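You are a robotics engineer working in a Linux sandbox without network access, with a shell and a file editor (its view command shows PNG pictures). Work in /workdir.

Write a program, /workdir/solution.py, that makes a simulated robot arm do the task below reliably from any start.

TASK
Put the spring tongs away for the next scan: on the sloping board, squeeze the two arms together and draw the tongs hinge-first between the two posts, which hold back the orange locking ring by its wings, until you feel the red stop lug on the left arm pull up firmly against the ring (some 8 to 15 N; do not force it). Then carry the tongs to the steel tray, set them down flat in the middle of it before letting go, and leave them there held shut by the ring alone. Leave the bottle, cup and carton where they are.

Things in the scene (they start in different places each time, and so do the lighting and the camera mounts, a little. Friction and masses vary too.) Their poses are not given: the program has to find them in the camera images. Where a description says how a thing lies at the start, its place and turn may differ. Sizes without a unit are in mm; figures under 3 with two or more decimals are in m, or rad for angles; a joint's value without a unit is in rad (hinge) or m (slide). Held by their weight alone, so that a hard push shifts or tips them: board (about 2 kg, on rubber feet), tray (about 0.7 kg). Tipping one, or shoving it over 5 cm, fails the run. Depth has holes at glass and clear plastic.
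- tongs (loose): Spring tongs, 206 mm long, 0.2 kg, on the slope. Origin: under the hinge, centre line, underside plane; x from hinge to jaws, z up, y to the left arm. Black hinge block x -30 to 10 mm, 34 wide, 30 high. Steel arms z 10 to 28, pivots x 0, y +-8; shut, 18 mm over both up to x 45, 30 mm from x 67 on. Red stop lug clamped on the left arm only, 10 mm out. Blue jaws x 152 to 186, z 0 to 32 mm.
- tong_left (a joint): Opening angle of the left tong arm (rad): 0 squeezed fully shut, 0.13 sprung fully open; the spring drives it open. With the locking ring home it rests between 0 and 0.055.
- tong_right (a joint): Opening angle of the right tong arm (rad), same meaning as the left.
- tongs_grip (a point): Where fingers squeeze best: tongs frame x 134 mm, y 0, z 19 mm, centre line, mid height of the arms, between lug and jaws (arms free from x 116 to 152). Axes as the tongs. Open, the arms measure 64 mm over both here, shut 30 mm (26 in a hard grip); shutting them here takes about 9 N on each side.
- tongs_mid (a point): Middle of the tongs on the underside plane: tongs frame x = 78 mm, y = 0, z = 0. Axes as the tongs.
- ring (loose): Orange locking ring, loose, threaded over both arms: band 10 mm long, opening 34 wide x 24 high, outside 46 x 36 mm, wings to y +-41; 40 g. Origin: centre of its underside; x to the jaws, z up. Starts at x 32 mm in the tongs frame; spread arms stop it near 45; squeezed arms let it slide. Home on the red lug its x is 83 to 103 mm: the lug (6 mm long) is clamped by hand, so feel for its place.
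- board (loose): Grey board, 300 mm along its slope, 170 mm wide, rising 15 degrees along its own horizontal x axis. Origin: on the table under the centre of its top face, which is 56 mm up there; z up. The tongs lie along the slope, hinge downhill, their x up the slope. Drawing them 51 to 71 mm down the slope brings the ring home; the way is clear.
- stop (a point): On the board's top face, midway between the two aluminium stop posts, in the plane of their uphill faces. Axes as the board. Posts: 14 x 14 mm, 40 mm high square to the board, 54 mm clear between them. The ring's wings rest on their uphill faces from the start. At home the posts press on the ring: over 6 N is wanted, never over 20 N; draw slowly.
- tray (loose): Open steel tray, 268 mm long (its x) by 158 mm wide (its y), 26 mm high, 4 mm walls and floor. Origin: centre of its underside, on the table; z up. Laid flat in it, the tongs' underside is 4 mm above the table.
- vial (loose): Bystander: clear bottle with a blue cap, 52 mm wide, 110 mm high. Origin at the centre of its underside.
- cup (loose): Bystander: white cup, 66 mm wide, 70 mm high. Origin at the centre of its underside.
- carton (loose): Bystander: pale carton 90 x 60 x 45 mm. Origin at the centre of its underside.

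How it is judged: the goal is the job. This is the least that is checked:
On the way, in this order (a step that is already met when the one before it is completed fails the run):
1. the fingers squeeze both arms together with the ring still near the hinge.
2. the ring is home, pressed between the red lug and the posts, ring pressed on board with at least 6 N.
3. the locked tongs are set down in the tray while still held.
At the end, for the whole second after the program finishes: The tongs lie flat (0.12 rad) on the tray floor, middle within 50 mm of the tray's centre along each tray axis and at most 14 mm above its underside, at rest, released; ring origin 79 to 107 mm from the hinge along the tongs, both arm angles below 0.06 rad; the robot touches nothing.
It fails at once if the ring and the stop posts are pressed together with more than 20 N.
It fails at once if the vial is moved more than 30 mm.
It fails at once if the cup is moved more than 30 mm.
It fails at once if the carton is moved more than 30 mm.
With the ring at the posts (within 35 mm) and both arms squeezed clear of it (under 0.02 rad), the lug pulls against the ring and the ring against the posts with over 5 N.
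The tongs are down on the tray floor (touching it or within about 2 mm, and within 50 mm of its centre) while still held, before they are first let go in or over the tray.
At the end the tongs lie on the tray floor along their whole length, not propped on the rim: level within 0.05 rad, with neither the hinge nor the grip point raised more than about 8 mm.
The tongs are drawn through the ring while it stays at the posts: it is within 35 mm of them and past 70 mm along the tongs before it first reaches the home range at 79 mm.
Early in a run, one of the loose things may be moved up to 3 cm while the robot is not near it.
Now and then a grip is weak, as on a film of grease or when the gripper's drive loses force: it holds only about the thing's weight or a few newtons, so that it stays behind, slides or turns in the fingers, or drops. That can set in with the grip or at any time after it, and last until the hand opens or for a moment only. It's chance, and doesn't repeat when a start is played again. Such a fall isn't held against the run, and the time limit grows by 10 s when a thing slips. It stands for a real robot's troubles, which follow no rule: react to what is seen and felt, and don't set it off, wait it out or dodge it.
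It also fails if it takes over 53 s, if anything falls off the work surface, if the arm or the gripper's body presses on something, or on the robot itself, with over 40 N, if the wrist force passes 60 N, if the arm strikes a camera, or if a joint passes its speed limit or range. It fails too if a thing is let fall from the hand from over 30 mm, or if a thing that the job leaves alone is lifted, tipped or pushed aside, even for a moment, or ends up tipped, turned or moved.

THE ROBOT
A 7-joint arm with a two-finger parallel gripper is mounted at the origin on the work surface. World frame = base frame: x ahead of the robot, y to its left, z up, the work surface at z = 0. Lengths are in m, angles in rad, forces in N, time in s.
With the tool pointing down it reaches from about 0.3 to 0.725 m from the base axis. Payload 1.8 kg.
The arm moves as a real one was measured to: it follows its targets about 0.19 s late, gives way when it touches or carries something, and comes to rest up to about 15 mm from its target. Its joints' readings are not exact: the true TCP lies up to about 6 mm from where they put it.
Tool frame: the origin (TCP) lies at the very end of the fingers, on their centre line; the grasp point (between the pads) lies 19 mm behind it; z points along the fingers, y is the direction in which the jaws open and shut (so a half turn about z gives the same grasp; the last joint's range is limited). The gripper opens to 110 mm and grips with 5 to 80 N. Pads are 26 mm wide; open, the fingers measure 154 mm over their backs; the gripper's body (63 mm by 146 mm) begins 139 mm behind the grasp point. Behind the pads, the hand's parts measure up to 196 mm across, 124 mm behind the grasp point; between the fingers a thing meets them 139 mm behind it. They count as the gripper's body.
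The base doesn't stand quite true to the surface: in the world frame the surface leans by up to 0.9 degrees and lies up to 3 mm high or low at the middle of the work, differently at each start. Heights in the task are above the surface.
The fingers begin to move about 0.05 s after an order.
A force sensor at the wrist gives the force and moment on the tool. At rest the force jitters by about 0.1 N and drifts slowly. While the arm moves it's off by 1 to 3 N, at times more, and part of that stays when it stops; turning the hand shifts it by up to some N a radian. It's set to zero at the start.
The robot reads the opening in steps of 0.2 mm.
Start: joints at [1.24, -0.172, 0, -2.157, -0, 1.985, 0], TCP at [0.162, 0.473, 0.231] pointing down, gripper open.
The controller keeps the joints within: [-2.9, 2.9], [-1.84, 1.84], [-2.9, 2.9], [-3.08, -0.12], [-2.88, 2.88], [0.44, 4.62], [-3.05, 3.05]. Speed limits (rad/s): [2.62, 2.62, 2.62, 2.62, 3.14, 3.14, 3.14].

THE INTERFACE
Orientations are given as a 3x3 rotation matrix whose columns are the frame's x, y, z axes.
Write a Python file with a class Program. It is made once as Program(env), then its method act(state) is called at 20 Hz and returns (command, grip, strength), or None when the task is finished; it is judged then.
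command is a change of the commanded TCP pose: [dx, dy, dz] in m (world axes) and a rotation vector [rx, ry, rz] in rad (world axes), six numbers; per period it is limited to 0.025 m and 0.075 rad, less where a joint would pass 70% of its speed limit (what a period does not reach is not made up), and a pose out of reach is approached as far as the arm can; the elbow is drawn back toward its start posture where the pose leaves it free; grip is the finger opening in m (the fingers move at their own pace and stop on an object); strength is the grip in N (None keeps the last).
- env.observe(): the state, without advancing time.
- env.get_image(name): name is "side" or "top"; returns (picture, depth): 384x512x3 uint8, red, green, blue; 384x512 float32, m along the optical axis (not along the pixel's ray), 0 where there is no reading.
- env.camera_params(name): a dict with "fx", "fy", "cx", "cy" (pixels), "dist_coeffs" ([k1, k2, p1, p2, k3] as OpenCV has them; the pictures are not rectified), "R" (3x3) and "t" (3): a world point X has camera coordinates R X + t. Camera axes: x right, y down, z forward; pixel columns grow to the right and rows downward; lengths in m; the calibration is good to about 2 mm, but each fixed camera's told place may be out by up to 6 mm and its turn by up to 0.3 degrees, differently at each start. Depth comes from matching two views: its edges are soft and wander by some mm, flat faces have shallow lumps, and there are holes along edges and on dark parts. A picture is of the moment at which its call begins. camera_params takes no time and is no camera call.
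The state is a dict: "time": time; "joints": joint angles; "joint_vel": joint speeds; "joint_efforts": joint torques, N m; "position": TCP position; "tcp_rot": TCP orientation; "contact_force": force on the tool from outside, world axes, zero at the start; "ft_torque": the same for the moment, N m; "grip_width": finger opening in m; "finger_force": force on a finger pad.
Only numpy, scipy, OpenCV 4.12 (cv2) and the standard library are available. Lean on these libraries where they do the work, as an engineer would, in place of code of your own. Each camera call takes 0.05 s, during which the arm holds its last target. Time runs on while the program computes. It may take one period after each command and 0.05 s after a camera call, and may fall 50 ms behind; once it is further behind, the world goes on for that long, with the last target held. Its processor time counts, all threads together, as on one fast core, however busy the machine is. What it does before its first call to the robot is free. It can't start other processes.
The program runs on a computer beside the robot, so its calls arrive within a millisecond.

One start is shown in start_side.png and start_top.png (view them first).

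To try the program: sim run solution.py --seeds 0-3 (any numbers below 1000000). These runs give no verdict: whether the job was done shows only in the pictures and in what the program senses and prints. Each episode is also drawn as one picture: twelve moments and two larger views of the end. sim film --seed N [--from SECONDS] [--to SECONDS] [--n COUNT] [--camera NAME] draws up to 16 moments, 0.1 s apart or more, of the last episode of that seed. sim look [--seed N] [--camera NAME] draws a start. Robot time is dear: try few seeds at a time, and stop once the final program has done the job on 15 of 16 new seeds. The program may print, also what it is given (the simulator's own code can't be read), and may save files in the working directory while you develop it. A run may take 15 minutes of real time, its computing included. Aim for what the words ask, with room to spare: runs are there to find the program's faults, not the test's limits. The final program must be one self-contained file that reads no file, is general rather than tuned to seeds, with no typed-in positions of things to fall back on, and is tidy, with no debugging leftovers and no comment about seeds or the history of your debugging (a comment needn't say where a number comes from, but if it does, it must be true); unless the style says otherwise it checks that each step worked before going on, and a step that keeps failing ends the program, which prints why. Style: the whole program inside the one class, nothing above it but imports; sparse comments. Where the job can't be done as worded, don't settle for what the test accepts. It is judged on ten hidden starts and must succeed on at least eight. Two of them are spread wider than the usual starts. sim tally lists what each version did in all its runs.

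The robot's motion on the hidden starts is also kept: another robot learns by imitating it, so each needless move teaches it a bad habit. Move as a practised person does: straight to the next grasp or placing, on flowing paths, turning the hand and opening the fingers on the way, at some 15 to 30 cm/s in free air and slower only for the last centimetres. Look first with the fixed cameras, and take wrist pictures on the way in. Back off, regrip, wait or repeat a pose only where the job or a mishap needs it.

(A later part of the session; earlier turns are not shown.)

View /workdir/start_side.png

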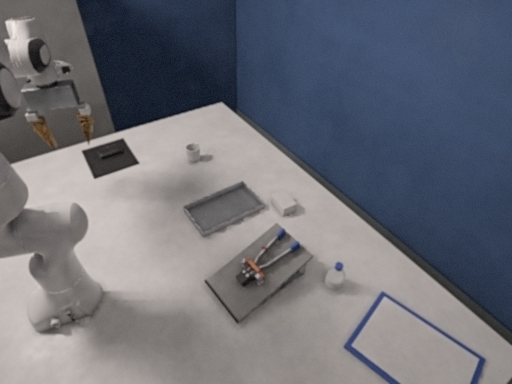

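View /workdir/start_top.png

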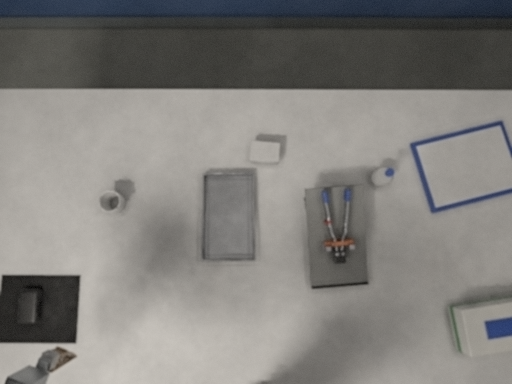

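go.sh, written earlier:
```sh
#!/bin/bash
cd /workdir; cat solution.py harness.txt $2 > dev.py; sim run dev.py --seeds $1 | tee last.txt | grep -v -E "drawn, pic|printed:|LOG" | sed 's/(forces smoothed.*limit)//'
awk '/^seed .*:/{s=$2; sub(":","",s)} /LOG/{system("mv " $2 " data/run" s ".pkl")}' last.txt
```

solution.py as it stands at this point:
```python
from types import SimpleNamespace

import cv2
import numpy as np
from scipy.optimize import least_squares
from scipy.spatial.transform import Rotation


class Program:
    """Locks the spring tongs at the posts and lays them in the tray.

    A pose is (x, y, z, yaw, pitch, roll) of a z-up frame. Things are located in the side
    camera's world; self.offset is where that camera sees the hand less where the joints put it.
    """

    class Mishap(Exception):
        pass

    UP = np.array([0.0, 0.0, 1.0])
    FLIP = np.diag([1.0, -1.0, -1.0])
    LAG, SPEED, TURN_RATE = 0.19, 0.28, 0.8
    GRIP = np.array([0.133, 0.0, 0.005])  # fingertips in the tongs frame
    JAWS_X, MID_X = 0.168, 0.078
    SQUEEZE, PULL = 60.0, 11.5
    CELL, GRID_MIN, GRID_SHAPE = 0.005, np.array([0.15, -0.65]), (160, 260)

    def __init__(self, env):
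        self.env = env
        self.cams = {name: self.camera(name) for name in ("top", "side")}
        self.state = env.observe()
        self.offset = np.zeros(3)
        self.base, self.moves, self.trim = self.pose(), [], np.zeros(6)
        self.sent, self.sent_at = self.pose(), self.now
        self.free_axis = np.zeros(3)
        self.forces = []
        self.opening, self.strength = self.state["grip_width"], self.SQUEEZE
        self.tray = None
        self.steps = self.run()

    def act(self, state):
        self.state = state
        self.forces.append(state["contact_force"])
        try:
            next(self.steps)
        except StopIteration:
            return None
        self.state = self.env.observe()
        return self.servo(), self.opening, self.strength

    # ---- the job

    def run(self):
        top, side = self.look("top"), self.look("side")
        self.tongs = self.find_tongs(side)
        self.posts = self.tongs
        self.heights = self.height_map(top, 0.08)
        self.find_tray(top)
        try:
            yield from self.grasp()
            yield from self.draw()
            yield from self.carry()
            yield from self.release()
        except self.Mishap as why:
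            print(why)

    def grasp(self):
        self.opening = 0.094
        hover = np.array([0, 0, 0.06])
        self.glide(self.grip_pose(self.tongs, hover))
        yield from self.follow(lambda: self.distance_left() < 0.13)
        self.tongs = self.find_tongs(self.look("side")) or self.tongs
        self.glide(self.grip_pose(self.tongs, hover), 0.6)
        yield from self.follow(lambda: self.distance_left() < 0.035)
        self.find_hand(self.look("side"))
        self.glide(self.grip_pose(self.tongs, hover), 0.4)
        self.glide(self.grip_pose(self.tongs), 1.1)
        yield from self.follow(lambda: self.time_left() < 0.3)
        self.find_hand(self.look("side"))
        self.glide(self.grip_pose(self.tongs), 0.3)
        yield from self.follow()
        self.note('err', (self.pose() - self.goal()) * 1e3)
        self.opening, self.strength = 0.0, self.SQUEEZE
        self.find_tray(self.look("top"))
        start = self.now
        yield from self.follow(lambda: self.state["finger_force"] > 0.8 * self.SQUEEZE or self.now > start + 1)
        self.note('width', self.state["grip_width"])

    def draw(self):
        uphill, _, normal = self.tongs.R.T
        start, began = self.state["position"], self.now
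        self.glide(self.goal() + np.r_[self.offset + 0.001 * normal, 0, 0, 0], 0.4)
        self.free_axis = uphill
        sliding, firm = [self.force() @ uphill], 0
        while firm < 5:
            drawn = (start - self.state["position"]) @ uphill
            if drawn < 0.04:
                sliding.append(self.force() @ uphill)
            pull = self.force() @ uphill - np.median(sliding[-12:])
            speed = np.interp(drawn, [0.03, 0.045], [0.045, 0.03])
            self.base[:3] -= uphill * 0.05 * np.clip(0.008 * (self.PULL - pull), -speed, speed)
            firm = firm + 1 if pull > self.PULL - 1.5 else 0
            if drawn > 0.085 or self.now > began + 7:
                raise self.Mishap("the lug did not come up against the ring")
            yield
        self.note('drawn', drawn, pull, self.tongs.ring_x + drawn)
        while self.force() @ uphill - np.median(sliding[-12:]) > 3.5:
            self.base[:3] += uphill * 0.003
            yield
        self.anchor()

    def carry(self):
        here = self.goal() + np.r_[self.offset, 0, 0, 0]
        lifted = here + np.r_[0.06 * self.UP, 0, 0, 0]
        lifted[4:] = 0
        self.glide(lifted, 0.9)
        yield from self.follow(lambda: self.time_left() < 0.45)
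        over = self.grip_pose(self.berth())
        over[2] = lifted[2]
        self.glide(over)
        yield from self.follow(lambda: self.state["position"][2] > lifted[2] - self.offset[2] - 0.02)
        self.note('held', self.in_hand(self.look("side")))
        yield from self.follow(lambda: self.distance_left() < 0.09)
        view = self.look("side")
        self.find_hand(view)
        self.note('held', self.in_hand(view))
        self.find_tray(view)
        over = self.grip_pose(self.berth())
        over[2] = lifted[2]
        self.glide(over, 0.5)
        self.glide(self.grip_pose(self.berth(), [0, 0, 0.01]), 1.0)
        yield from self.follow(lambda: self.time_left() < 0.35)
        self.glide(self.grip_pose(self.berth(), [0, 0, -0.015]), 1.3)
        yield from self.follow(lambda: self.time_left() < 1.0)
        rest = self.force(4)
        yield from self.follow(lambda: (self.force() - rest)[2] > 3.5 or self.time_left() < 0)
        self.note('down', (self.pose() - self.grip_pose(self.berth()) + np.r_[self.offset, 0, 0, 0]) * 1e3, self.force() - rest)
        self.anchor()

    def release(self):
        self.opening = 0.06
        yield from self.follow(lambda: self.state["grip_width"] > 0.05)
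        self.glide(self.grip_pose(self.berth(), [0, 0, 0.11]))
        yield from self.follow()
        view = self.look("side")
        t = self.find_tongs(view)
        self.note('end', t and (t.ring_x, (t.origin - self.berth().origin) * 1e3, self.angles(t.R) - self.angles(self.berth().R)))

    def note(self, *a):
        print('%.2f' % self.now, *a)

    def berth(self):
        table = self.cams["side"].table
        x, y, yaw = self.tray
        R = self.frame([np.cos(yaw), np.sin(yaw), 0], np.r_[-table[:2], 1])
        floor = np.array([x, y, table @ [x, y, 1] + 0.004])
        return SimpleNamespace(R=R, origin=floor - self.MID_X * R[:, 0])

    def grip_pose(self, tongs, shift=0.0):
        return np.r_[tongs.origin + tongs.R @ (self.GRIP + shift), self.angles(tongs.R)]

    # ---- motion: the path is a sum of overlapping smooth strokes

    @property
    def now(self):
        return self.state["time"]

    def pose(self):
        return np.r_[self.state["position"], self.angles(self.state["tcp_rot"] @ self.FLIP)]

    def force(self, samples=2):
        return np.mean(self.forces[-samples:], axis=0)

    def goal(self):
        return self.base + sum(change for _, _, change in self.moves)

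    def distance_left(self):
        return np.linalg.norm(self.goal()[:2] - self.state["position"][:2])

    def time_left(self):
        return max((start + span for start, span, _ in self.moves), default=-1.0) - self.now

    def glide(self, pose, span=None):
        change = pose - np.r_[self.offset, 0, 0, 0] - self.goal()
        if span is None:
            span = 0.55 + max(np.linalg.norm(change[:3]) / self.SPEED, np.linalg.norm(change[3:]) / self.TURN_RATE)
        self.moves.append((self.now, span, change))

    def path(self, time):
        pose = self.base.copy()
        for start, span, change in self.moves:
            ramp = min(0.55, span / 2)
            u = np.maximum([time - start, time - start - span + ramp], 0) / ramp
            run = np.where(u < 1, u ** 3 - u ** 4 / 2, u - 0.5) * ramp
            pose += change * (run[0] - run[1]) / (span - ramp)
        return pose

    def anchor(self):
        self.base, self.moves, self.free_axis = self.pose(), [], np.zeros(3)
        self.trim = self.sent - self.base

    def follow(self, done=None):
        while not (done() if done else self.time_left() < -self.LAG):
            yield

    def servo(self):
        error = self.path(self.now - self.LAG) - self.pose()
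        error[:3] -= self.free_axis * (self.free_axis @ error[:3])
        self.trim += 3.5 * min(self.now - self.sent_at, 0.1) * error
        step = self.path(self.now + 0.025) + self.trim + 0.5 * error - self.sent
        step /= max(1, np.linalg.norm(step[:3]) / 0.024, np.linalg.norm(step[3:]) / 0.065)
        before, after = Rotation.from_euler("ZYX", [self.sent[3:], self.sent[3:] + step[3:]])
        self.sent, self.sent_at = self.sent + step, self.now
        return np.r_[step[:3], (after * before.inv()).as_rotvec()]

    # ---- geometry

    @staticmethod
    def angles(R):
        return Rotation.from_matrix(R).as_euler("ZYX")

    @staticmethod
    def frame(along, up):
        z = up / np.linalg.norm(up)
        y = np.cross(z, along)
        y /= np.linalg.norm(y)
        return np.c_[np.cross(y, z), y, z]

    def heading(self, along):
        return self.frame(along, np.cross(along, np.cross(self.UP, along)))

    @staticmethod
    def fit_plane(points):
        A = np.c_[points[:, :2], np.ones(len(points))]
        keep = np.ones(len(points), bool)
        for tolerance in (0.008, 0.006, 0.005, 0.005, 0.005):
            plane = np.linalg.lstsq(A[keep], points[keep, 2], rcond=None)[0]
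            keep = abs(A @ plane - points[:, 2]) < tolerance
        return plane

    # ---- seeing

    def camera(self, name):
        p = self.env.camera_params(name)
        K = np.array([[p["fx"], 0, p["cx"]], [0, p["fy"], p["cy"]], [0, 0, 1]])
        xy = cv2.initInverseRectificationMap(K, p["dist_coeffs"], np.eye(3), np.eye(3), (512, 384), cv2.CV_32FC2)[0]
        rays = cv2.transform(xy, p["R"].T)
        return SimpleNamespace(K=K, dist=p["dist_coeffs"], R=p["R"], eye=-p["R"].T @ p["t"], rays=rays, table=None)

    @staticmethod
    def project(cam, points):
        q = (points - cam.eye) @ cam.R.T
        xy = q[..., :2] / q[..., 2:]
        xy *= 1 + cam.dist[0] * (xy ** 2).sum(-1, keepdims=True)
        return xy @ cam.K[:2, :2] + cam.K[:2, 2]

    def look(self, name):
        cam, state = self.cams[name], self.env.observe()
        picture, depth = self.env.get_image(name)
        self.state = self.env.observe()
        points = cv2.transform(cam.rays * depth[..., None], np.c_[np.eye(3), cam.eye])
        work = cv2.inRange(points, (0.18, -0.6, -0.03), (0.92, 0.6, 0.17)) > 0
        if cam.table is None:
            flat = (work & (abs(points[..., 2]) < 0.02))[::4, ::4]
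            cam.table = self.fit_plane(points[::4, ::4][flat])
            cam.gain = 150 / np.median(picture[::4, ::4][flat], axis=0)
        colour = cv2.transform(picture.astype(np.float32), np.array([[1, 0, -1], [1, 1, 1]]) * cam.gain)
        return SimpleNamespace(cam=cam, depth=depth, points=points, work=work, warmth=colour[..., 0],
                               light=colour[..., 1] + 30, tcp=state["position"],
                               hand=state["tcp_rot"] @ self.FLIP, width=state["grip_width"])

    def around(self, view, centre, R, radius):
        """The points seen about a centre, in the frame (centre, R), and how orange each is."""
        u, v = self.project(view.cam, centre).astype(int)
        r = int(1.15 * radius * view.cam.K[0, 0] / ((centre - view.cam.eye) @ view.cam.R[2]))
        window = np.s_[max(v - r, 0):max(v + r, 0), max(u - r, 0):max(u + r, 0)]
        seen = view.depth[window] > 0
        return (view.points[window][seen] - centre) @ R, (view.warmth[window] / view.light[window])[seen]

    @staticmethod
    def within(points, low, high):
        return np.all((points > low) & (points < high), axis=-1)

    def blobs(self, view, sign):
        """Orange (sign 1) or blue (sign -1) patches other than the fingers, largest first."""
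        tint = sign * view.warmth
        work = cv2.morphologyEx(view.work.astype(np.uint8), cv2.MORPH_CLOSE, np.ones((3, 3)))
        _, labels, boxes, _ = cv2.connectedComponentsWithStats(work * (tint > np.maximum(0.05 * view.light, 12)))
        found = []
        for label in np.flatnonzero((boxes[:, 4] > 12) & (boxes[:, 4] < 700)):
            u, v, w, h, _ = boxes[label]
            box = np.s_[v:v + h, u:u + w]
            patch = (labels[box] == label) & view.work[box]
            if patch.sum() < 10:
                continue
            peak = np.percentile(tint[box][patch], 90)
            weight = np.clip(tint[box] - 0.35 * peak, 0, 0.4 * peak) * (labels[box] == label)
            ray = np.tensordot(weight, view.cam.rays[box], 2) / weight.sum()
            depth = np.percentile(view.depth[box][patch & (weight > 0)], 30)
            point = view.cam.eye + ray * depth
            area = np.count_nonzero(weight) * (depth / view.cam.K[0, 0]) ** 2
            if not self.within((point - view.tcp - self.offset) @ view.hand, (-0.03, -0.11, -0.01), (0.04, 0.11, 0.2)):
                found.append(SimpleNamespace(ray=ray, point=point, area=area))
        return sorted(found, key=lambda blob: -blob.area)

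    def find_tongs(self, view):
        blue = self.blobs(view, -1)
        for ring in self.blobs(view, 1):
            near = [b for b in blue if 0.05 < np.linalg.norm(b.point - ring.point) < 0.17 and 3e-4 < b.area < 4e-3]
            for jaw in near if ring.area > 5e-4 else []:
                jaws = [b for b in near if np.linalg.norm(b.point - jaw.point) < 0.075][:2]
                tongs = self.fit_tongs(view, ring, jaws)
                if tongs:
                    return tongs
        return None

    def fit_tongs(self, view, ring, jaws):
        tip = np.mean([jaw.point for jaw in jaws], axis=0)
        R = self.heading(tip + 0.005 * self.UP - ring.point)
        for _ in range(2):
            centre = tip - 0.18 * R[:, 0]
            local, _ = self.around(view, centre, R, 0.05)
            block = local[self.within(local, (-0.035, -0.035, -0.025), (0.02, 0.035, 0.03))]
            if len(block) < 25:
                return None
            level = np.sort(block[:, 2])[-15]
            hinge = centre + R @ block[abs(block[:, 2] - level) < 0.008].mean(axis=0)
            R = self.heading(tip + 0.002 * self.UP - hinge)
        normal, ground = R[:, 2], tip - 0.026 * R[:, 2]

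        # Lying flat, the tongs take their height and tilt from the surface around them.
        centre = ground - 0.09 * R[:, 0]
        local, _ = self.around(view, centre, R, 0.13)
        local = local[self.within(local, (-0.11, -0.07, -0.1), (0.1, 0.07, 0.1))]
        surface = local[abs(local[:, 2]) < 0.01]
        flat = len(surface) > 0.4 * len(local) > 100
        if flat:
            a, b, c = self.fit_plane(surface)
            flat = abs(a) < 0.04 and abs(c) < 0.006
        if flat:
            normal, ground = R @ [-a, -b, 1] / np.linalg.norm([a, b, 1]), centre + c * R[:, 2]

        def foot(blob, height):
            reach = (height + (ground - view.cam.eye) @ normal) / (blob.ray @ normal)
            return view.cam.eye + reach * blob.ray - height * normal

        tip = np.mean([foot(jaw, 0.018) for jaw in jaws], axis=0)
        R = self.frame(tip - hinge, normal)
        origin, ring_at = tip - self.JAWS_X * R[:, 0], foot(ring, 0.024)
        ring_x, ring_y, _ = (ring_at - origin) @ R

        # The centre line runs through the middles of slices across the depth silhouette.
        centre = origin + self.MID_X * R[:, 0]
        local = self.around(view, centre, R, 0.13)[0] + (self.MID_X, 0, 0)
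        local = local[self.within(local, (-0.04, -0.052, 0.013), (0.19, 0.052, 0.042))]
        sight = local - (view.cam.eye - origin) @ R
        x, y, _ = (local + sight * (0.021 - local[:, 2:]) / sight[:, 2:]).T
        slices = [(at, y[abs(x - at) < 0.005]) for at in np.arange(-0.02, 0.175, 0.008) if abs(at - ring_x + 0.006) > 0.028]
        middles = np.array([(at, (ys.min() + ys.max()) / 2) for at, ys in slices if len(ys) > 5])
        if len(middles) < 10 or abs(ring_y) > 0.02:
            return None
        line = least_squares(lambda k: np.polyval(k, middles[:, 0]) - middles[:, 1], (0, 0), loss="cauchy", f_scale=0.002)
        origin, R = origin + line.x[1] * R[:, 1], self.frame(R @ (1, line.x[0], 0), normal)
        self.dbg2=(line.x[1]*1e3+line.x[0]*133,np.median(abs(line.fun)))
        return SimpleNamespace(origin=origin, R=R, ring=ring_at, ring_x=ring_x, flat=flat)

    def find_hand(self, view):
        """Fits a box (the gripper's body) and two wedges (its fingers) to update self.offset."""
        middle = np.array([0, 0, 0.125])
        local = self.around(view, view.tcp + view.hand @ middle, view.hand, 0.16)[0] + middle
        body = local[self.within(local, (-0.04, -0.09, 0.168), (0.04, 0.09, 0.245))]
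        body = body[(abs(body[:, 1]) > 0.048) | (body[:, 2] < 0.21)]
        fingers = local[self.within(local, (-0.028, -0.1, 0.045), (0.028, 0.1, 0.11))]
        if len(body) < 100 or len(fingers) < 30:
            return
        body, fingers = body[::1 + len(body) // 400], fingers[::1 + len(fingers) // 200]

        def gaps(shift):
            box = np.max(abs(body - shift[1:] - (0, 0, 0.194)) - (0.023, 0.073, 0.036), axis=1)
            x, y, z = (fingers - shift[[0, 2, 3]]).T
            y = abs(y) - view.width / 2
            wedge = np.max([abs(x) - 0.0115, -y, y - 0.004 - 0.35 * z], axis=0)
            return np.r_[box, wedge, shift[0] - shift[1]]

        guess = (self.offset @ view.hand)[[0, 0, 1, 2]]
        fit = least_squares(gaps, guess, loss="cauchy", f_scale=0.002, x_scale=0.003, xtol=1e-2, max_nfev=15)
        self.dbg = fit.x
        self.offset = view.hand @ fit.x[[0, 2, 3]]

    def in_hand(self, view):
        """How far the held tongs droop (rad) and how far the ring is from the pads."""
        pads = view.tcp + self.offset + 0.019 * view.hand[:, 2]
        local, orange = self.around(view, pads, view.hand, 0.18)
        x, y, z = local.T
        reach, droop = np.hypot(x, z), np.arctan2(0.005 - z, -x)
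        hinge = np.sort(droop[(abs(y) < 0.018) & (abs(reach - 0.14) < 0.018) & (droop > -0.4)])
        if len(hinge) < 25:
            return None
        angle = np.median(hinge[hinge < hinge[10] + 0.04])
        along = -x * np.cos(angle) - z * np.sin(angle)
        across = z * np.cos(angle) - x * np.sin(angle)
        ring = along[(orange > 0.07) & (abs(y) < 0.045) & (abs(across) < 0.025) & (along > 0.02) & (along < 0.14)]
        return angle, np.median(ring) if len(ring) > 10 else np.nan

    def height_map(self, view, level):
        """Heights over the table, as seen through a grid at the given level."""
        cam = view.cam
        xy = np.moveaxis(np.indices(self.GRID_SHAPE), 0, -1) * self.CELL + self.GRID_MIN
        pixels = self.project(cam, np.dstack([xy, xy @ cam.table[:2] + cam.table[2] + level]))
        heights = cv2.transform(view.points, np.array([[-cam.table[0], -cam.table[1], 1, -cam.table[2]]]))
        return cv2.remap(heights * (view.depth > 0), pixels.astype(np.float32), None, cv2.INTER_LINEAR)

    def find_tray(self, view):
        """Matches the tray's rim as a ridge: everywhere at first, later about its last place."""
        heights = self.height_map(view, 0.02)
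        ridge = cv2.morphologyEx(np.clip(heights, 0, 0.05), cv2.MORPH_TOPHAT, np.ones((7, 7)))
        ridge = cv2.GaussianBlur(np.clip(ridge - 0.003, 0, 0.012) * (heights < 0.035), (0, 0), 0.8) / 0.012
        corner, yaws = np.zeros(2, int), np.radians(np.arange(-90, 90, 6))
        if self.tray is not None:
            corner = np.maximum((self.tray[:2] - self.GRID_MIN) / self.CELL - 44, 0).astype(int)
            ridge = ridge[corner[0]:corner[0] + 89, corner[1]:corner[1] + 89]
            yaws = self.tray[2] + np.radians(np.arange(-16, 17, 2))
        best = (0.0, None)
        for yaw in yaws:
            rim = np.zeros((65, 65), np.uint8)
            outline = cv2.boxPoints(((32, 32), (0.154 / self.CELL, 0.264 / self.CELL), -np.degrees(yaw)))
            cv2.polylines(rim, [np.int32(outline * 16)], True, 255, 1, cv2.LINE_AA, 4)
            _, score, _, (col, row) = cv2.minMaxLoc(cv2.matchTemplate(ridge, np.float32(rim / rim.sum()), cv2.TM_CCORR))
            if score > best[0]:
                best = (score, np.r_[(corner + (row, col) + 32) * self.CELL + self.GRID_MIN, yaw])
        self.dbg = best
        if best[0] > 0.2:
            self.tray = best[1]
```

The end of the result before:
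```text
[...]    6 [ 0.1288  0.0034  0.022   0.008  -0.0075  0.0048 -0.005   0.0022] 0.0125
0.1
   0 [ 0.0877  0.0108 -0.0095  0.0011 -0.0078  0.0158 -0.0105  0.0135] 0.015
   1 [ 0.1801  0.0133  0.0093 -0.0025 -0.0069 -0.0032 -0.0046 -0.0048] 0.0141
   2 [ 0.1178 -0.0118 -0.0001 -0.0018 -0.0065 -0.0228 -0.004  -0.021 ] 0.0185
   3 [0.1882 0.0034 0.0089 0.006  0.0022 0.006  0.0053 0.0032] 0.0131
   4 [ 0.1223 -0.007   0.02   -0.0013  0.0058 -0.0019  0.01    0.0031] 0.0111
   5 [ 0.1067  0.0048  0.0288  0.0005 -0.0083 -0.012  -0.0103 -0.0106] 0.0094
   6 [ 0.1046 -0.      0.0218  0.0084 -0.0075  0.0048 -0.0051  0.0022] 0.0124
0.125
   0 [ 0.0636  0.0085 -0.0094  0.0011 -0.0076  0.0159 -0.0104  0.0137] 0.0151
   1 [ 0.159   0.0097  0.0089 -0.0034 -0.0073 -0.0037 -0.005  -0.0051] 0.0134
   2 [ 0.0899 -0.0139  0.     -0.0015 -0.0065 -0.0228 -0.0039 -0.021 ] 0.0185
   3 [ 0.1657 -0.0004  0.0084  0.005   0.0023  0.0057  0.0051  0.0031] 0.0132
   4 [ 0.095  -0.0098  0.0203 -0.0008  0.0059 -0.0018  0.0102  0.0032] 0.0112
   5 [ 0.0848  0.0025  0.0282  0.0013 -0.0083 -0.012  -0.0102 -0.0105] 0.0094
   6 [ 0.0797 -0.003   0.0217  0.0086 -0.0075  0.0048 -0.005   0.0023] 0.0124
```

```bash
cd /workdir; cp solution.py v1.py; python3 - <<'E'
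s=open('v1.py').read()
head='''from types import SimpleNamespace

import cv2
import numpy as np
from scipy.optimize import least_squares
from scipy.spatial.transform import Rotation


class Program:
    """Locks the spring tongs at the posts and lays them in the tray.

    A pose is (x, y, z, yaw, pitch, roll) of a z-up frame; that of the tongs is the pose the
    fingertips take to grip them. All poses are in the side camera's world: self.offset is where
    that camera sees the hand, less where the joints put it.
    """

    class Mishap(Exception):
        pass

    UP = np.array([0.0, 0.0, 1.0])
    FLIP = np.diag([1.0, -1.0, -1.0])
    LAG, SPEED, TURN_RATE = 0.21, 0.27, 0.8
    GRIP_X, TIP_Z, JAWS_X, MID_X = 0.133, 0.005, 0.168, 0.078
    SLOPE, TRAVEL_HEIGHT = np.radians(15), 0.14
    SQUEEZE, PULL = 60.0, 11.5
    CELL, GRID_MIN, GRID_SHAPE = 0.005, np.array([0.1, -0.7]), (180, 280)
    ATTEMPTS = 5

    def __init__(self, env):
        self.env = env
        self.cams = {name: self.camera(name) for name in ("top", "side")}
        self.state = env.observe()
        self.offset = np.zeros(6)
        self.base, self.strokes = self.pose(), []
        self.sent, self.sent_at = self.pose(), self.now
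        self.trim, self.error, self.soft_axis = np.zeros(6), np.zeros(6), np.zeros(3)
        self.forces = []
        self.opening, self.strength = self.state["grip_width"], self.SQUEEZE
        self.tongs = self.stop = self.tray = self.left_from = None
        self.held_at = self.GRIP_X
        self.touched = self.carrying = self.locked = self.placed = False
        self.steps = self.run()

    def act(self, state):
        self.state = state
        self.forces.append(state["contact_force"])
        try:
            next(self.steps)
        except StopIteration:
            return None
        self.state = self.env.observe()
        return self.servo(), self.opening, self.strength

    def note(self, *a):
        print('%.2f' % self.now, *a)

    # The job

    def run(self):
        try:
            self.survey()
            for _ in range(self.ATTEMPTS):
                try:
                    yield from self.attempt()
                except self.Mishap as why:
                    print(f"{self.now:.1f} s: {why}")
                    yield from self.salvage()
                yield from self.let_go()
                yield from self.find_again()
                if self.put_away():
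                    print("The tongs lie locked in the tray.")
                    return
            raise self.Mishap(f"the tongs are not put away after {self.ATTEMPTS} attempts")
        except self.Mishap as why:
            print(f"Giving up: {why}")

    def attempt(self):
        self.placed = False
        yield from self.grasp()
        if self.at_posts():
            yield from self.draw()
        elif not self.locked or self.tongs.ring_x < 0.082:
            yield from self.return_to_posts()
            yield from self.draw()
        yield from self.carry(self.berth, 0.014)
        yield from self.touch_down(self.berth())
        if abs(self.check_held()) > 0.06:
            raise self.Mishap("the tongs do not lie flat yet")
        self.placed = True

    def survey(self):
        for _ in range(3):
            top, side = self.look("top"), self.look("side")
            above, self.tongs = self.find_tongs(top), self.find_tongs(side)
            self.find_tray(top)
            if above and self.tongs and self.tray is not None:
                break
        else:
            raise self.Mishap("cannot see the tongs and the tray")
        shift = self.tongs.pose[:3] - above.pose[:3]
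        top.cam.eye = top.cam.eye + shift
        top.cam.table[2] += shift[2] - top.cam.table[:2] @ shift[:2]
        self.tongs.pose[3:] = above.pose[3:]

    def grasp(self):
        def hover():
            return self.shifted(self.tongs.pose, z=max(0.06, self.TRAVEL_HEIGHT - self.tongs.pose[2]))

        self.opening = 0.094
        self.glide(hover())
        yield from self.follow(0.8)
        view = self.look("side")
        self.find_hand(view)
        self.track_tongs(view)
        self.glide(hover(), 0.7)
        yield from self.follow(0.45)
        self.glide(self.tongs.pose, 0.9 + 7 * (hover() - self.tongs.pose)[2])
        yield from self.follow(0.75)
        view = self.look("side")
        self.find_hand(view)
        if not any(np.linalg.norm(blob.point - self.tongs.ring_seen) < 0.012 for blob in self.blobs(view, 1)):
            raise self.Mishap("the tongs moved during the approach")
        if not self.touched:
            self.stop = self.shifted(self.tongs.pose, x=self.tongs.ring_x - self.GRIP_X)
        self.glide(self.tongs.pose, 0.6)

        free = self.force(10)
        while self.time_left() > -self.LAG or (self.time_left() > -0.8 and np.linalg.norm(self.error[:3]) > 0.003):
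            if (self.force() - free)[2] > 5:
                height = self.relative(self.pose(), self.tongs.pose)[2]
                self.yield_up()
                if height > 0.008:
                    raise self.Mishap("the fingers landed on something")
                self.glide(self.shifted(self.tongs.pose, z=height + 0.003), 0.3)
                yield from self.follow()
                break
            yield
        self.note('err', self.relative(self.pose(), self.tongs.pose) * 1e3, (self.pose() - self.tongs.pose)[3:] * 57.3)

        self.free_force = self.force(4)
        self.opening, self.strength, self.touched = 0.0, self.SQUEEZE, True
        self.held_at = self.GRIP_X
        deadline = self.now + 1.2
        yield
        self.find_tray(self.look("top"))
        while not self.squeezed():
            if self.now > deadline:
                raise self.Mishap(f"the arms did not shut: opening {1000 * self.state['grip_width']:.0f} mm")
            yield

    def draw(self):
        uphill = self.rotation(self.stop)[:, 0]
        self.glide(self.shifted(self.goal(), z=0.001), 0.4)
        self.soft_axis, self.left_from = uphill, None
        idle = self.free_force @ uphill
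        sliding, firm, problem, deadline = [idle], 0, None, self.now + 7
        while firm < 5 and not problem:
            threaded = self.held_at - self.relative(self.pose(), self.stop)[0]
            force = self.force() @ uphill
            if threaded < 0.074:
                sliding.append(np.clip(force, idle - 2.5, idle + 2.5))
            zero = np.median(sliding[-12:])
            speed = np.interp(threaded, [0.06, 0.075], [0.045, 0.03])
            self.base[:3] -= uphill * 0.05 * np.clip(0.008 * (self.PULL - force + zero), -speed, speed)
            firm = firm + 1 if force - zero > self.PULL - 1.5 else 0
            if not self.squeezed():
                problem = "the grip gave way during the draw"
            elif firm and threaded < 0.076:
                problem = "the ring jammed short of the lug"
            elif threaded > 0.116 or self.now > deadline:
                problem = "the lug did not pull up against the ring"
            yield
        self.note('drawn', threaded, force - zero, zero - idle)
        deadline = self.now + 0.7
        while self.force() @ uphill - zero > 4 and self.now < deadline:
            self.base[:3] += uphill * 0.003
            yield
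        self.anchor()
        if problem:
            raise self.Mishap(problem)
        self.locked = True

    def carry(self, target, gap):
        """Levels the tongs as they rise, so that the loose ring stays put, and brings them to just over the target."""
        def over():
            return np.r_[self.shifted(target(), z=0.06)[:2], lifted[2], target()[3], 0, 0]

        self.left_from, self.carrying = self.goal(), True
        lifted = self.left_from.copy()
        lifted[2], lifted[4:] = max(self.table_height(lifted) + self.TRAVEL_HEIGHT, lifted[2] + 0.06), 0
        self.glide(lifted, 0.7 + 4 * (lifted - self.left_from)[2])
        while self.pose()[2] < self.left_from[2] + 0.008 and self.time_left() > 0:
            yield
        self.check_level()
        yield from self.follow(0.4)
        self.glide(over())
        while self.pose()[2] < lifted[2] - 0.015 and self.time_left() > 0:
            self.watch()
            yield
        self.check_level()
        self.left_from = None
        yield from self.follow(0.7)
        view = self.check_level()
        self.find_tray(view)
        self.glide(over(), 0.6)
        yield from self.follow(0.45)
        self.glide(self.shifted(target(), z=gap), 0.7 + 4 * (over() - target())[2])
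        yield from self.follow(0.3)

    def touch_down(self, pose):
        self.strokes.append((self.now, 1.6, 0.3, self.shifted(pose, z=-0.018) - self.offset - self.goal() + self.offset))
        hanging, heights = np.median(self.forces[-40:], axis=0), []
        while self.time_left() > -self.LAG:
            heights.append(self.relative(self.pose(), pose)[2])
            push = (self.force() - hanging)[2]
            stalled = len(heights) > 2 and heights[-3] - heights[-1] < 0.0008
            if push > 9 or (push > 3 and stalled and heights[-1] < 0.007):
                self.note('down', self.relative(self.pose(), pose) * 1e3, push)
                self.anchor()
                if heights[-1] > 0.012:
                    raise self.Mishap("the tongs landed on something")
                return
            self.watch()
            yield
        raise self.Mishap("felt nothing under the tongs")

    def return_to_posts(self):
        """Lands the tongs with the hinge between the posts, so that the ring is uphill of them wherever it is."""
        def landing():
            return self.shifted(self.stop, x=self.held_at - 0.006)

        self.locked = False
        yield from self.carry(landing, 0.014)
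        self.free_force = self.force(8) + 2.3 * self.UP
        yield from self.touch_down(landing())
        self.carrying = False
        self.glide(self.shifted(self.goal(), z=0.002), 0.3)

    def salvage(self):
        """Lays down tongs that are still in the fingers: where they came from, or else in the tray."""
        carrying, self.carrying = self.carrying, False
        self.base, self.strokes = self.path(self.now), []
        if not carrying or self.state["grip_width"] < 0.015:
            return
        if self.left_from is not None:
            self.glide(self.shifted(self.left_from, x=0.002), 1.1)
            yield from self.press_on()
            return
        held = self.in_hand(self.look("side"))
        droop = held.droop if held else 1.0
        if np.linalg.norm((self.pose() - self.berth())[:2]) > 0.03:
            clear = self.goal()
            clear[2] = max(clear[2], self.table_height(clear) + 0.11 + 0.165 * np.sin(max(droop, 0.2)))
            self.glide(clear, 0.8)
            yield from self.follow(0.3)
            self.glide(np.r_[self.swing(droop)[:2], clear[2], self.berth()[3:]])
            yield from self.follow()
            held = self.in_hand(self.look("side"))
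            if not held or self.state["grip_width"] < 0.015:
                return
            droop = held.droop
        self.note('swing', droop)
        self.glide(self.swing(droop), 1.4)
        yield from self.press_on(0.3)
        self.strength = 25.0
        for angle in np.linspace(droop, 0, 2 + int(abs(droop) / 0.15))[1:]:
            self.glide(self.shifted(self.swing(angle), z=-0.004), 0.6)
            yield from self.press_on(0.3)
        yield from self.press_on()
        self.placed = self.locked and self.state["grip_width"] > 0.015

    def let_go(self):
        self.carrying, self.opening, self.strength = False, 0.075, self.SQUEEZE
        deadline = self.now + 0.6
        while self.state["grip_width"] < 0.05 and self.now < deadline:
            yield
        self.yield_up()
        away = self.goal()
        away[2], away[4:] = away[2] + 0.11, 0
        self.glide(away, 1.1)
        yield from self.follow(-self.LAG, guarded=False)

    def find_again(self):
        view = self.look("side")
        self.find_tray(view)
        self.tongs = self.find_tongs(view)
        if not self.tongs:
            bearing = np.arctan2(self.goal()[1], self.goal()[0]) + 0.7
            self.glide(np.r_[0.45 * np.cos(bearing), 0.45 * np.sin(bearing), 0.26, bearing, 0, 0])
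            yield from self.follow()
            self.tongs = self.find_tongs(self.look("top")) or self.find_tongs(self.look("side"))
        if not self.tongs:
            raise self.Mishap("lost sight of the tongs")
        self.note('seen', self.tongs.ring_x, self.tongs.flat, self.relative(self.tongs.pose, self.berth()) * 1e3, (self.tongs.pose - self.berth())[3:] * 57.3)

    # Checks and places

    def squeezed(self):
        return 0.017 < self.state["grip_width"] < 0.03 and self.state["finger_force"] > 0.5 * self.strength

    def at_posts(self):
        x, y, z = self.relative(self.shifted(self.tongs.pose, x=self.tongs.ring_x - self.GRIP_X), self.stop)
        return -0.006 < x < 0.02 and abs(y) < 0.009 and abs(z) < 0.008 and abs(self.tongs.pose[3] - self.stop[3]) < 0.12

    def put_away(self):
        middle = self.relative(self.shifted(self.tongs.pose, x=self.MID_X - self.held_at), self.shifted(self.berth(), x=self.MID_X - self.GRIP_X))
        lying = self.tongs.flat and np.all(abs(middle) < (0.03, 0.03, 0.008))
        return self.placed and lying and self.tongs.ring_x > 0.08

    def watch(self):
        if np.linalg.norm(self.force()) > 18:
            self.yield_up()
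            raise self.Mishap("the hand ran into something")
        if self.carrying and not self.squeezed():
            raise self.Mishap("the grip gave way")

    def check_held(self, view=None):
        held = self.in_hand(view or self.look("side"))
        if not held:
            raise self.Mishap("the tongs are not seen in the hand")
        self.note('held', held.droop, held.grip_x, held.ring_x, self.offset[:3] * 1e3)
        if abs(held.droop) < 0.1 and abs(held.grip_x - self.held_at) > 0.008:
            self.held_at = held.grip_x
        return held.droop

    def check_level(self):
        view = self.look("side")
        self.find_hand(view)
        if abs(self.check_held(view)) > 0.08:
            raise self.Mishap("the tongs turned in the fingers")
        return view

    def table_height(self, pose):
        return self.cams["side"].table @ (pose[0], pose[1], 1)

    def berth(self):
        x, y, yaw = self.tray
        R = self.frame((np.cos(yaw), np.sin(yaw), 0), np.r_[-self.cams["side"].table[:2], 1])
        floor = np.r_[x, y, self.table_height(self.tray) + 0.004, self.angles(R)]
        return self.shifted(floor, x=self.held_at - self.MID_X, z=self.TIP_Z)

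    def swing(self, droop):
        """The hand's pose when tongs that hang at this angle have their hinge end in its place in the tray."""
        pads = complex(self.held_at + 0.03, self.TIP_Z + 0.019)
        move = pads * np.exp(1j * droop) - pads
        return self.shifted(self.berth(), x=move.real + 0.03 * np.sin(droop), z=move.imag)

    # Motion: the path is a sum of overlapping smooth strokes, kept in the joints' own world

    @property
    def now(self):
        return self.state["time"]

    def pose(self):
        return np.r_[self.state["position"], self.angles(self.state["tcp_rot"] @ self.FLIP)] + self.offset

    def force(self, samples=2):
        return np.mean(self.forces[-samples:], axis=0)

    def goal(self):
        return self.base + sum(stroke[-1] for stroke in self.strokes) + self.offset

    def time_left(self):
        return max((start + span for start, span, _, _ in self.strokes), default=-1.0) - self.now

    def glide(self, pose, span=None, ramp=0.7):
        change = pose - self.goal()
        if span is None:
            span = ramp + max(np.linalg.norm(change[:3]) / self.SPEED, np.linalg.norm(change[3:]) / self.TURN_RATE)
        self.strokes.append((self.now, span, min(ramp, span / 2), change))

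    def path(self, time):
        pose = self.base.copy()
        for start, span, ramp, change in self.strokes:
            u = np.maximum([time - start, time - start - span + ramp], 0) / ramp
            run = np.where(u < 1, u ** 3 - u ** 4 / 2, u - 0.5) * ramp
            pose += change * (run[0] - run[1]) / (span - ramp)
        return pose

    def anchor(self):
        """Ends the path where the hand is, keeping whatever pressure it exerts."""
        self.base, self.strokes = self.pose() - self.offset, []
        self.trim, self.error, self.soft_axis = self.sent - self.base, np.zeros(6), np.zeros(3)

    def yield_up(self):
        """Ends the path where the hand is and takes the pressure off."""
        self.anchor()
        self.trim[:3] = np.clip(self.trim[:3], (-0.006, -0.006, -0.002), 0.006)

    def follow(self, left=-LAG, guarded=True):
        while self.time_left() > left:
            if guarded:
                self.watch()
            yield

    def press_on(self, left=-LAG):
        """Follows the path, giving way upward to whatever lies under the tongs."""
        while self.time_left() > left:
            self.base[2] += 0.0005 * max(self.force()[2] - 7, 0)
            self.trim[2] = max(self.trim[2], -0.004)
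            yield

    def servo(self):
        period = max(self.now - self.sent_at, 0.05)
        error = self.path(self.now - self.LAG) + self.offset - self.pose()
        error[:3] -= self.soft_axis * (self.soft_axis @ error[:3])
        # At speed the error is mostly lag, which the correction would turn into overshoot.
        travel = np.linalg.norm((self.path(self.now) - self.path(self.now - self.LAG))[:3])
        gain = 1 / (1 + (travel / 0.02) ** 2)
        self.trim = np.clip(self.trim + gain * 3.0 * min(period, 0.1) * error, -0.05, 0.05)
        correction = gain * (0.4 * error + 0.05 * (error - self.error) / period)
        step = self.path(self.now + 0.025) + self.trim + correction - self.sent
        step /= max(1, np.linalg.norm(step[:3]) / 0.024, np.linalg.norm(step[3:]) / 0.065)
        turn = Rotation.from_matrix(self.rotation(self.sent + step) @ self.rotation(self.sent).T)
        self.sent, self.sent_at, self.error = self.sent + step, self.now, error
        return np.r_[step[:3], turn.as_rotvec()]

    # Geometry

    @staticmethod
    def rotation(pose):
        return Rotation.from_euler("ZYX", pose[3:]).as_matrix()

    def shifted(self, pose, x=0.0, z=0.0):
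        return np.r_[pose[:3] + self.rotation(pose) @ (x, 0, z), pose[3:]]

    def relative(self, pose, to):
        return (pose - to)[:3] @ self.rotation(to)

'''
head=head.replace("self.strokes.append((self.now, 1.6, 0.3, self.shifted(pose, z=-0.018) - self.offset - self.goal() + self.offset))","self.glide(self.shifted(pose, z=-0.018), 1.6, ramp=0.3)")
t=s[s.index("    @staticmethod\n    def angles"):]
t=t.replace("# ---- seeing","# Seeing")
t=t.replace("view.tcp - self.offset)","view.tcp - self.offset[:3])").replace("(self.offset @ view.hand)","(self.offset[:3] @ view.hand)").replace("self.offset = view.hand @","self.offset[:3] = view.hand @").replace("        self.dbg = fit.x\n","").replace("        self.dbg = best\n","")
t=t.replace('''            normal, ground = R @ [-a, -b, 1] / np.linalg.norm([a, b, 1]), centre + c * R[:, 2]
''','''            normal, ground = R @ (-a, -b, 1) / np.linalg.norm((a, b, 1)), centre + c * R[:, 2]
            level = self.frame(R[:, 0], np.r_[-view.cam.table[:2], 1])
            for slope in (0, self.SLOPE):
                ideal = level @ (-np.sin(slope), 0, np.cos(slope))
                if np.linalg.norm(ideal - normal) < 0.08:
                    normal = ideal
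''')
old=t[t.index("        self.dbg2="):t.index("    def find_hand")]
t=t.replace(old,'''        pose = self.shifted(np.r_[origin, self.angles(R)], self.GRIP_X, self.TIP_Z)
        return SimpleNamespace(pose=pose, ring_x=ring_x, ring_seen=ring.point, flat=flat)

    def track_tongs(self, view):
        seen = self.find_tongs(view)
        if seen:
            self.note('track', self.relative(seen.pose, self.tongs.pose) * 1e3, (seen.pose - self.tongs.pose)[3:] * 57.3, seen.ring_x, self.offset[:3] * 1e3)
            if np.linalg.norm((seen.pose - self.tongs.pose)[:3]) < 0.005:
                seen.pose = np.r_[(seen.pose + self.tongs.pose)[:3] / 2, self.tongs.pose[3:]]
            self.tongs = seen

''')
t=t.replace('''        origin, ring_at = tip - self.JAWS_X * R[:, 0], foot(ring, 0.024)
        ring_x, ring_y, _ = (ring_at - origin) @ R''','''        origin = tip - self.JAWS_X * R[:, 0]
        ring_x, ring_y, _ = (foot(ring, 0.024) - origin) @ R''')
old=t[t.index("    def in_hand"):t.index("    def height_map")]
t=t.replace(old,'''    def in_hand(self, view):
        """The angle by which the held tongs droop, and where along them the pads and the ring are."""
        pads = view.tcp + self.offset[:3] + 0.019 * view.hand[:, 2]
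        local, orange = self.around(view, pads, view.hand, 0.19)
        x, y, z = local.T
        angles = np.arctan2(0.005 - z, -x)
        angles = np.sort(angles[(abs(y) < 0.018) & (abs(np.hypot(x, z) - 0.125) < 0.025) & (angles > -0.5)])
        if len(angles) < 25:
            return None
        droop = np.median(angles[angles < angles[10] + 0.04])
        along, above = -x * np.cos(droop) - z * np.sin(droop), z * np.cos(droop) - x * np.sin(droop)
        top = np.sort(along[(abs(y) < 0.02) & (abs(above) < 0.012) & (along < 0.2)])
        grip_x = top[-5] - 0.03
        ring = along[(orange > 0.07) & (abs(y) < 0.045) & (abs(above) < 0.025) & (along > 0.02) & (along < 0.14)]
        return SimpleNamespace(droop=droop, grip_x=grip_x, ring_x=grip_x - np.median(ring) if len(ring) > 10 else np.nan)

''')
old=t[t.index("    def height_map"):t.index("        ridge = cv2.morph")]
t=t.replace(old,'''    def find_tray(self, view):
        """Matches the tray's rim as a ridge in the heights: everywhere at first, later about its last place."""
        table = view.cam.table
        xy = np.moveaxis(np.indices(self.GRID_SHAPE), 0, -1) * self.CELL + self.GRID_MIN
        pixels = self.project(view.cam, np.dstack([xy, xy @ table[:2] + table[2] + 0.02])).astype(np.float32)
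        heights = cv2.transform(view.points, np.array([[-table[0], -table[1], 1, -table[2]]])) * (view.depth > 0)
        heights = cv2.remap(heights, pixels, None, cv2.INTER_LINEAR)
''')
t=t.replace("        if best[0] > 0.2:\n","        self.note('tray', round(best[0], 2), best[1])\n        if best[0] > 0.2:\n")
open('solution.py','w').write(head+t)
E
cat > epi.txt <<'E'

_H = Program
class Program(_H):
    def run(s):
        yield from super().run()
        s.note('DONE')
        b = np.arctan2(s.goal()[1], s.goal()[0]) + 0.8
        s.glide(np.r_[0.45 * np.cos(b), 0.45 * np.sin(b), 0.26, b, 0, 0], 1.2)
        yield from s.follow(0, guarded=False)
        v = s.look('top'); t = s.find_tongs(v)
        n, st, im, off = s.ims[0]
        g = s.env.get_image; s.env.get_image = lambda n: im
        v0 = s.look('top'); s.env.get_image = g
        t0 = s.find_tongs(v0); R = s.rotation(t0.pose); o = s.shifted(t0.pose, -s.GRIP_X, -s.TIP_Z)[:3]
        rays = v0.cam.rays; L = (v0.cam.eye - o + rays * ((0.024 + (o - v0.cam.eye) @ R[:, 2]) / (rays @ R[:, 2]))[..., None]) @ R
        m = s.within(L, (.075, .012, 0), (.13, .05, 1)); w = v0.warmth[m]; w = np.clip(w - np.median(w) - .4 * (w.max() - np.median(w)), 0, None)
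        print('TRUTH ring %.1f home %.1f start ring %.1f' % (t.ring_x * 1e3, (w @ L[m][:, 0] / w.sum()) * 1e3 - 8.5, t0.ring_x * 1e3))
E
./go.sh 2-5 epi.txt
```

```text
seed 2: ran (16.1 s)
  peaks : {'wrist_N': 13.06, 'joint_speed': 0.45}
    0.10 tray 0.47 [ 0.645 -0.14  -0.314]
    2.00 track [-0.016 -0.197  0.483] [ 1.708 -0.054 -1.117] 0.03350408018756434 [ 0.484  5.474 -1.37 ]
    3.85 err [ 1.065  0.621 -0.686] [-0.245 -0.084 -0.079]
    3.95 tray 0.53 [ 0.655 -0.125 -0.279]
    6.90 drawn 0.08585140232007621 11.110352480939925 0.7428982457628984
    7.90 held 0.024061123916575833 0.13237674703888463 0.08559368625882678 [-0.333  3.648 -0.02 ]
    8.25 held 0.03410762026283141 0.13304267271373443 0.08303552542926554 [1.832 4.525 0.908]
    9.55 held 0.005914298281729311 0.13341207759306659 0.08263296121761128 [ 2.507  6.499 -0.677]
    9.55 tray 0.75 [ 0.655 -0.125 -0.244]
    11.80 down [0.588 1.897 0.192] 4.433271397072343
    11.85 held -0.011249700894067615 0.13370272713817685 0.08411529499314142 [ 2.507  6.499 -0.677]
    13.45 tray 0.69 [ 0.655 -0.125 -0.244]
    13.45 seen 0.08509259450789466 True [ 0.714  7.177 -0.173] [ 2.485 -0.034 -0.011]
    The tongs lie locked in the tray.
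    13.45 DONE
    TRUTH ring 84.5 home 84.6 start ring 31.7
seed 3: ran (17.7 s)
  peaks : {'wrist_N': 13.01, 'joint_speed': 0.38}
    0.10 tray 0.5 [ 0.545  0.205 -0.209]
    3.30 track [-0.16   0.285  0.324] [ 0.098 -0.09   0.114] 0.03411677791592543 [-0.946  2.001 -3.533]
    5.15 err [ 2.056  0.398 -1.976] [-0.319 -0.134  0.516]
    5.25 tray 0.52 [ 0.565  0.2   -0.209]
    8.25 drawn 0.0863522705827213 11.380888195621473 -0.20566939247213945
    9.40 held -0.017543626884724425 0.1360480934218087 0.08552096229180012 [-1.278  1.738 -3.484]
    9.70 held -0.0035951610784401436 0.13745686586726635 0.08629979677146393 [-0.911  3.198 -2.627]
    11.10 held -0.014108388414738507 0.13510230854678337 0.08295511883220867 [-1.61   1.797 -3.803]
    11.10 tray 0.57 [ 0.565  0.195 -0.209]
    13.40 down [ 0.245 -1.056 -1.076] 3.318549836080867
    13.45 held -0.00937568648417392 0.13496568418146435 0.08481717230212155 [-1.61   1.797 -3.803]
    15.05 tray 0.62 [ 0.565  0.195 -0.209]
    15.05 seen 0.08838421060816345 True [-3.608 -4.443  1.254] [ 0.677 -0.002 -0.011]
    The tongs lie locked in the tray.
    15.05 DONE
    TRUTH ring 87.9 home 86.9 start ring 31.8
seed 4: ran (48.25 s, 0.1 s of it while the program computed)
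  peaks : {'wrist_N': 11.86, 'joint_speed': 0.47}
    0.15 tray 0.52 [ 0.605 -0.26  -0.209]
    2.35 track [ 0.23  -0.148 -0.166] [ 0.908  0.1   -0.823] 0.03257857897677831 [-7.988 -2.853 -1.164]
    4.20 err [ 1.294  0.183 -0.975] [-0.428 -0.054 -0.084]
    4.30 tray 0.55 [ 0.62  -0.27  -0.209]
    7.45 drawn 0.09302988774312831 10.697322301492331 0.28384680840750587
    8.55 held -0.0026158508920611 0.13331148764353482 0.09332136858950241 [-5.941 -2.73  -0.669]
    8.85 held 0.005093808061741796 0.12879541072629455 0.0902536196133911 [-6.49  -0.187 -2.291]
    10.10 held 0.0068861698021860296 0.13123146203274 0.09151821353456324 [-5.416  0.851 -3.096]
    10.10 tray 0.69 [ 0.62  -0.27  -0.209]
    12.25 down [ 2.488  1.246 -0.383] 3.007317306282979
    12.30 held -0.016018356705419037 0.15550795960173786 0.11661526170441933 [-5.416  0.851 -3.096]
    13.90 tray 0.61 [ 0.62  -0.27  -0.175]
    13.90 seen 0.0931322341746152 True [-18.684   2.994  -0.36 ] [-0.669 -0.001 -0.007]
    13.95 track [-0.005  0.613  0.323] [0.057 0.    0.001] 0.09304225673443194 [-3.983  1.485 -4.74 ]
    16.30 err [ 0.576 -0.163 -0.008] [-0.201  0.063 -0.036]
    16.40 tray 0.14 [ 0.66  -0.33   0.105]
    17.25 held -0.016884128610828865 0.13452888797820683 0.09106284478056016 [-5.199  0.766 -4.647]
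    17.80 held -0.001709846700910972 0.1367381776994835 0.09234728116322564 [-3.9    1.134 -4.582]
    17.85 held -0.004167293771314508 0.134933297270336 0.0912411729641558 [-4.127  1.337 -4.863]
    17.85 tray 0.52 [ 0.62  -0.275 -0.209]
    20.20 down [-0.37  -0.006 -1.705] 3.446281258615528
    20.25 held -0.00969882059869272 0.1544480397727579 0.1106466123697614 [-4.127  1.337 -4.863]
    21.85 tray 0.63 [ 0.62  -0.27  -0.175]
    21.85 seen 0.09355765569357692 True [-24.799  -3.764  -0.075] [-1.387 -0.002 -0.014]
    21.90 track [ 0.038  0.233 -0.106] [0.621 0.001 0.006] 0.09361057502486288 [-4.255  1.502 -3.985]
    24.25 err [-0.029 -0.236  0.468] [-0.025  0.068 -0.01 ]
    24.35 tray 0.12 [ 0.675 -0.33   0.105]
    25.20 held 0.012565834843114184 0.13222340724070097 0.09155313755332146 [-5.185  0.727 -5.138]
    25.75 held 0.016333552340509462 0.1348141490375351 0.0924384180701776 [-3.726  1.53  -3.97 ]
    25.80 held -0.00045505588803887757 0.13296202096274476 0.09042738332746994 [-3.798  1.462 -4.707]
    25.80 tray 0.48 [ 0.62  -0.275 -0.209]
    28.10 down [-0.791  0.271  0.027] 4.116130346139624
    28.15 held -0.0010336892928782062 0.15438157789456167 0.11162900653335672 [-3.798  1.462 -4.707]
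    29.75 tray 0.62 [ 0.62  -0.27  -0.175]
    29.75 seen 0.09286790138878703 True [-22.562  -4.547  -0.121] [-1.432 -0.002 -0.015]
    29.80 track [ 0.232  1.235 -0.205] [0.467 0.001 0.005] 0.09273769562829627 [-4.048  1.536 -3.841]
    32.15 err [ 0.51  -0.435  0.197] [-0.25   0.055 -0.049]
    32.25 tray 0.11 [ 0.68  -0.33   0.105]
    33.10 held -0.004071734440959536 0.131527963210887 0.0892736531153823 [-5.336  0.985 -4.315]
    33.65 held 0.0066210281287023675 0.13324818225872304 0.08983482176381259 [-4.614  1.167 -3.815]
    33.70 held 0.007954632984609336 0.13340048881546104 0.08984240154363074 [-3.736  1.544 -4.383]
    33.70 tray 0.48 [ 0.62  -0.275 -0.209]
    36.00 down [-0.629  0.523 -0.929] 5.347197436418767
    36.05 held -0.01150231068987549 0.15093470401912812 0.10800878024323246 [-3.736  1.544 -4.383]
    37.65 tray 0.61 [ 0.62  -0.27  -0.175]
    37.65 seen 0.09196631750827289 True [-19.31   -4.346  -0.179] [-1.138 -0.002 -0.012]
    37.70 track [-0.15   0.329  0.448] [0.104 0.    0.001] 0.09196364133449801 [-4.706  1.783 -4.105]
    40.05 err [0.777 0.735 0.332] [-0.05   0.009  0.179]
    40.15 tray 0.12 [ 0.65  -0.33   0.105]
    41.00 held 0.0077652440743925105 0.13177451904014215 0.08711142183706168 [-5.025  0.721 -4.385]
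    41.55 held 0.014635461502666626 0.1345112158442947 0.08914065364256482 [-3.96   1.823 -4.543]
    41.60 held -0.00026128645664302207 0.13313123043941305 0.08814154268972016 [-4.052  1.12  -4.861]
    41.60 tray 0.47 [ 0.62  -0.27  -0.175]
    43.90 down [-0.412  1.172 -0.373] 3.102666125300767
    43.95 held -0.008816663049919422 0.15415348507539314 0.1092935502210447 [-4.052  1.12  -4.861]
    45.55 tray 0.61 [ 0.62  -0.27  -0.175]
    45.55 seen 0.09097340394050187 True [-23.722   3.619  -0.104] [1.043 0.002 0.011]
    Giving up: the tongs are not put away after 5 attempts
    45.55 DONE
    TRUTH ring 89.1 home 93.5 start ring 32.0
seed 5: ran (17.9 s)
  peaks : {'wrist_N': 11.74, 'joint_speed': 0.32}
    0.10 tray 0.51 [ 0.545  0.27  -0.314]
    3.20 track [ 0.11  -0.068  0.126] [ 1.005 -0.068  0.272] 0.03244007186878703 [-3.891  1.05   0.131]
    5.05 err [ 1.122 -1.377 -2.073] [-0.132  0.084 -0.007]
    5.15 tray 0.57 [ 0.52   0.285 -0.279]
    8.00 drawn 0.08066058826157843 10.460051664579511 0.04362695020235341
    9.15 held -0.014062582307820029 0.13587020322992055 0.08285577297023952 [-3.837  2.097 -0.581]
    9.50 held -0.00757414731350266 0.1364447149878726 0.08061810875186663 [-2.064  2.227  0.374]
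    11.25 held -0.02030560710898063 0.136577453169167 0.08015555014664338 [-4.136  1.876  0.672]
    11.25 tray 0.51 [ 0.515  0.285 -0.244]
    13.60 down [ 1.039 -1.836 -3.986] 3.6516553381730885
    13.65 held -0.04337056351404525 0.13741421373513055 0.08066254904212901 [-4.136  1.876  0.672]
    15.25 tray 0.57 [ 0.515  0.285 -0.244]
    15.25 seen 0.08195968620388312 True [-3.064 -5.365  2.086] [-0.898  0.014 -0.003]
    The tongs lie locked in the tray.
    15.25 DONE
    TRUTH ring 82.9 home 82.0 start ring 30.9
4 run
```

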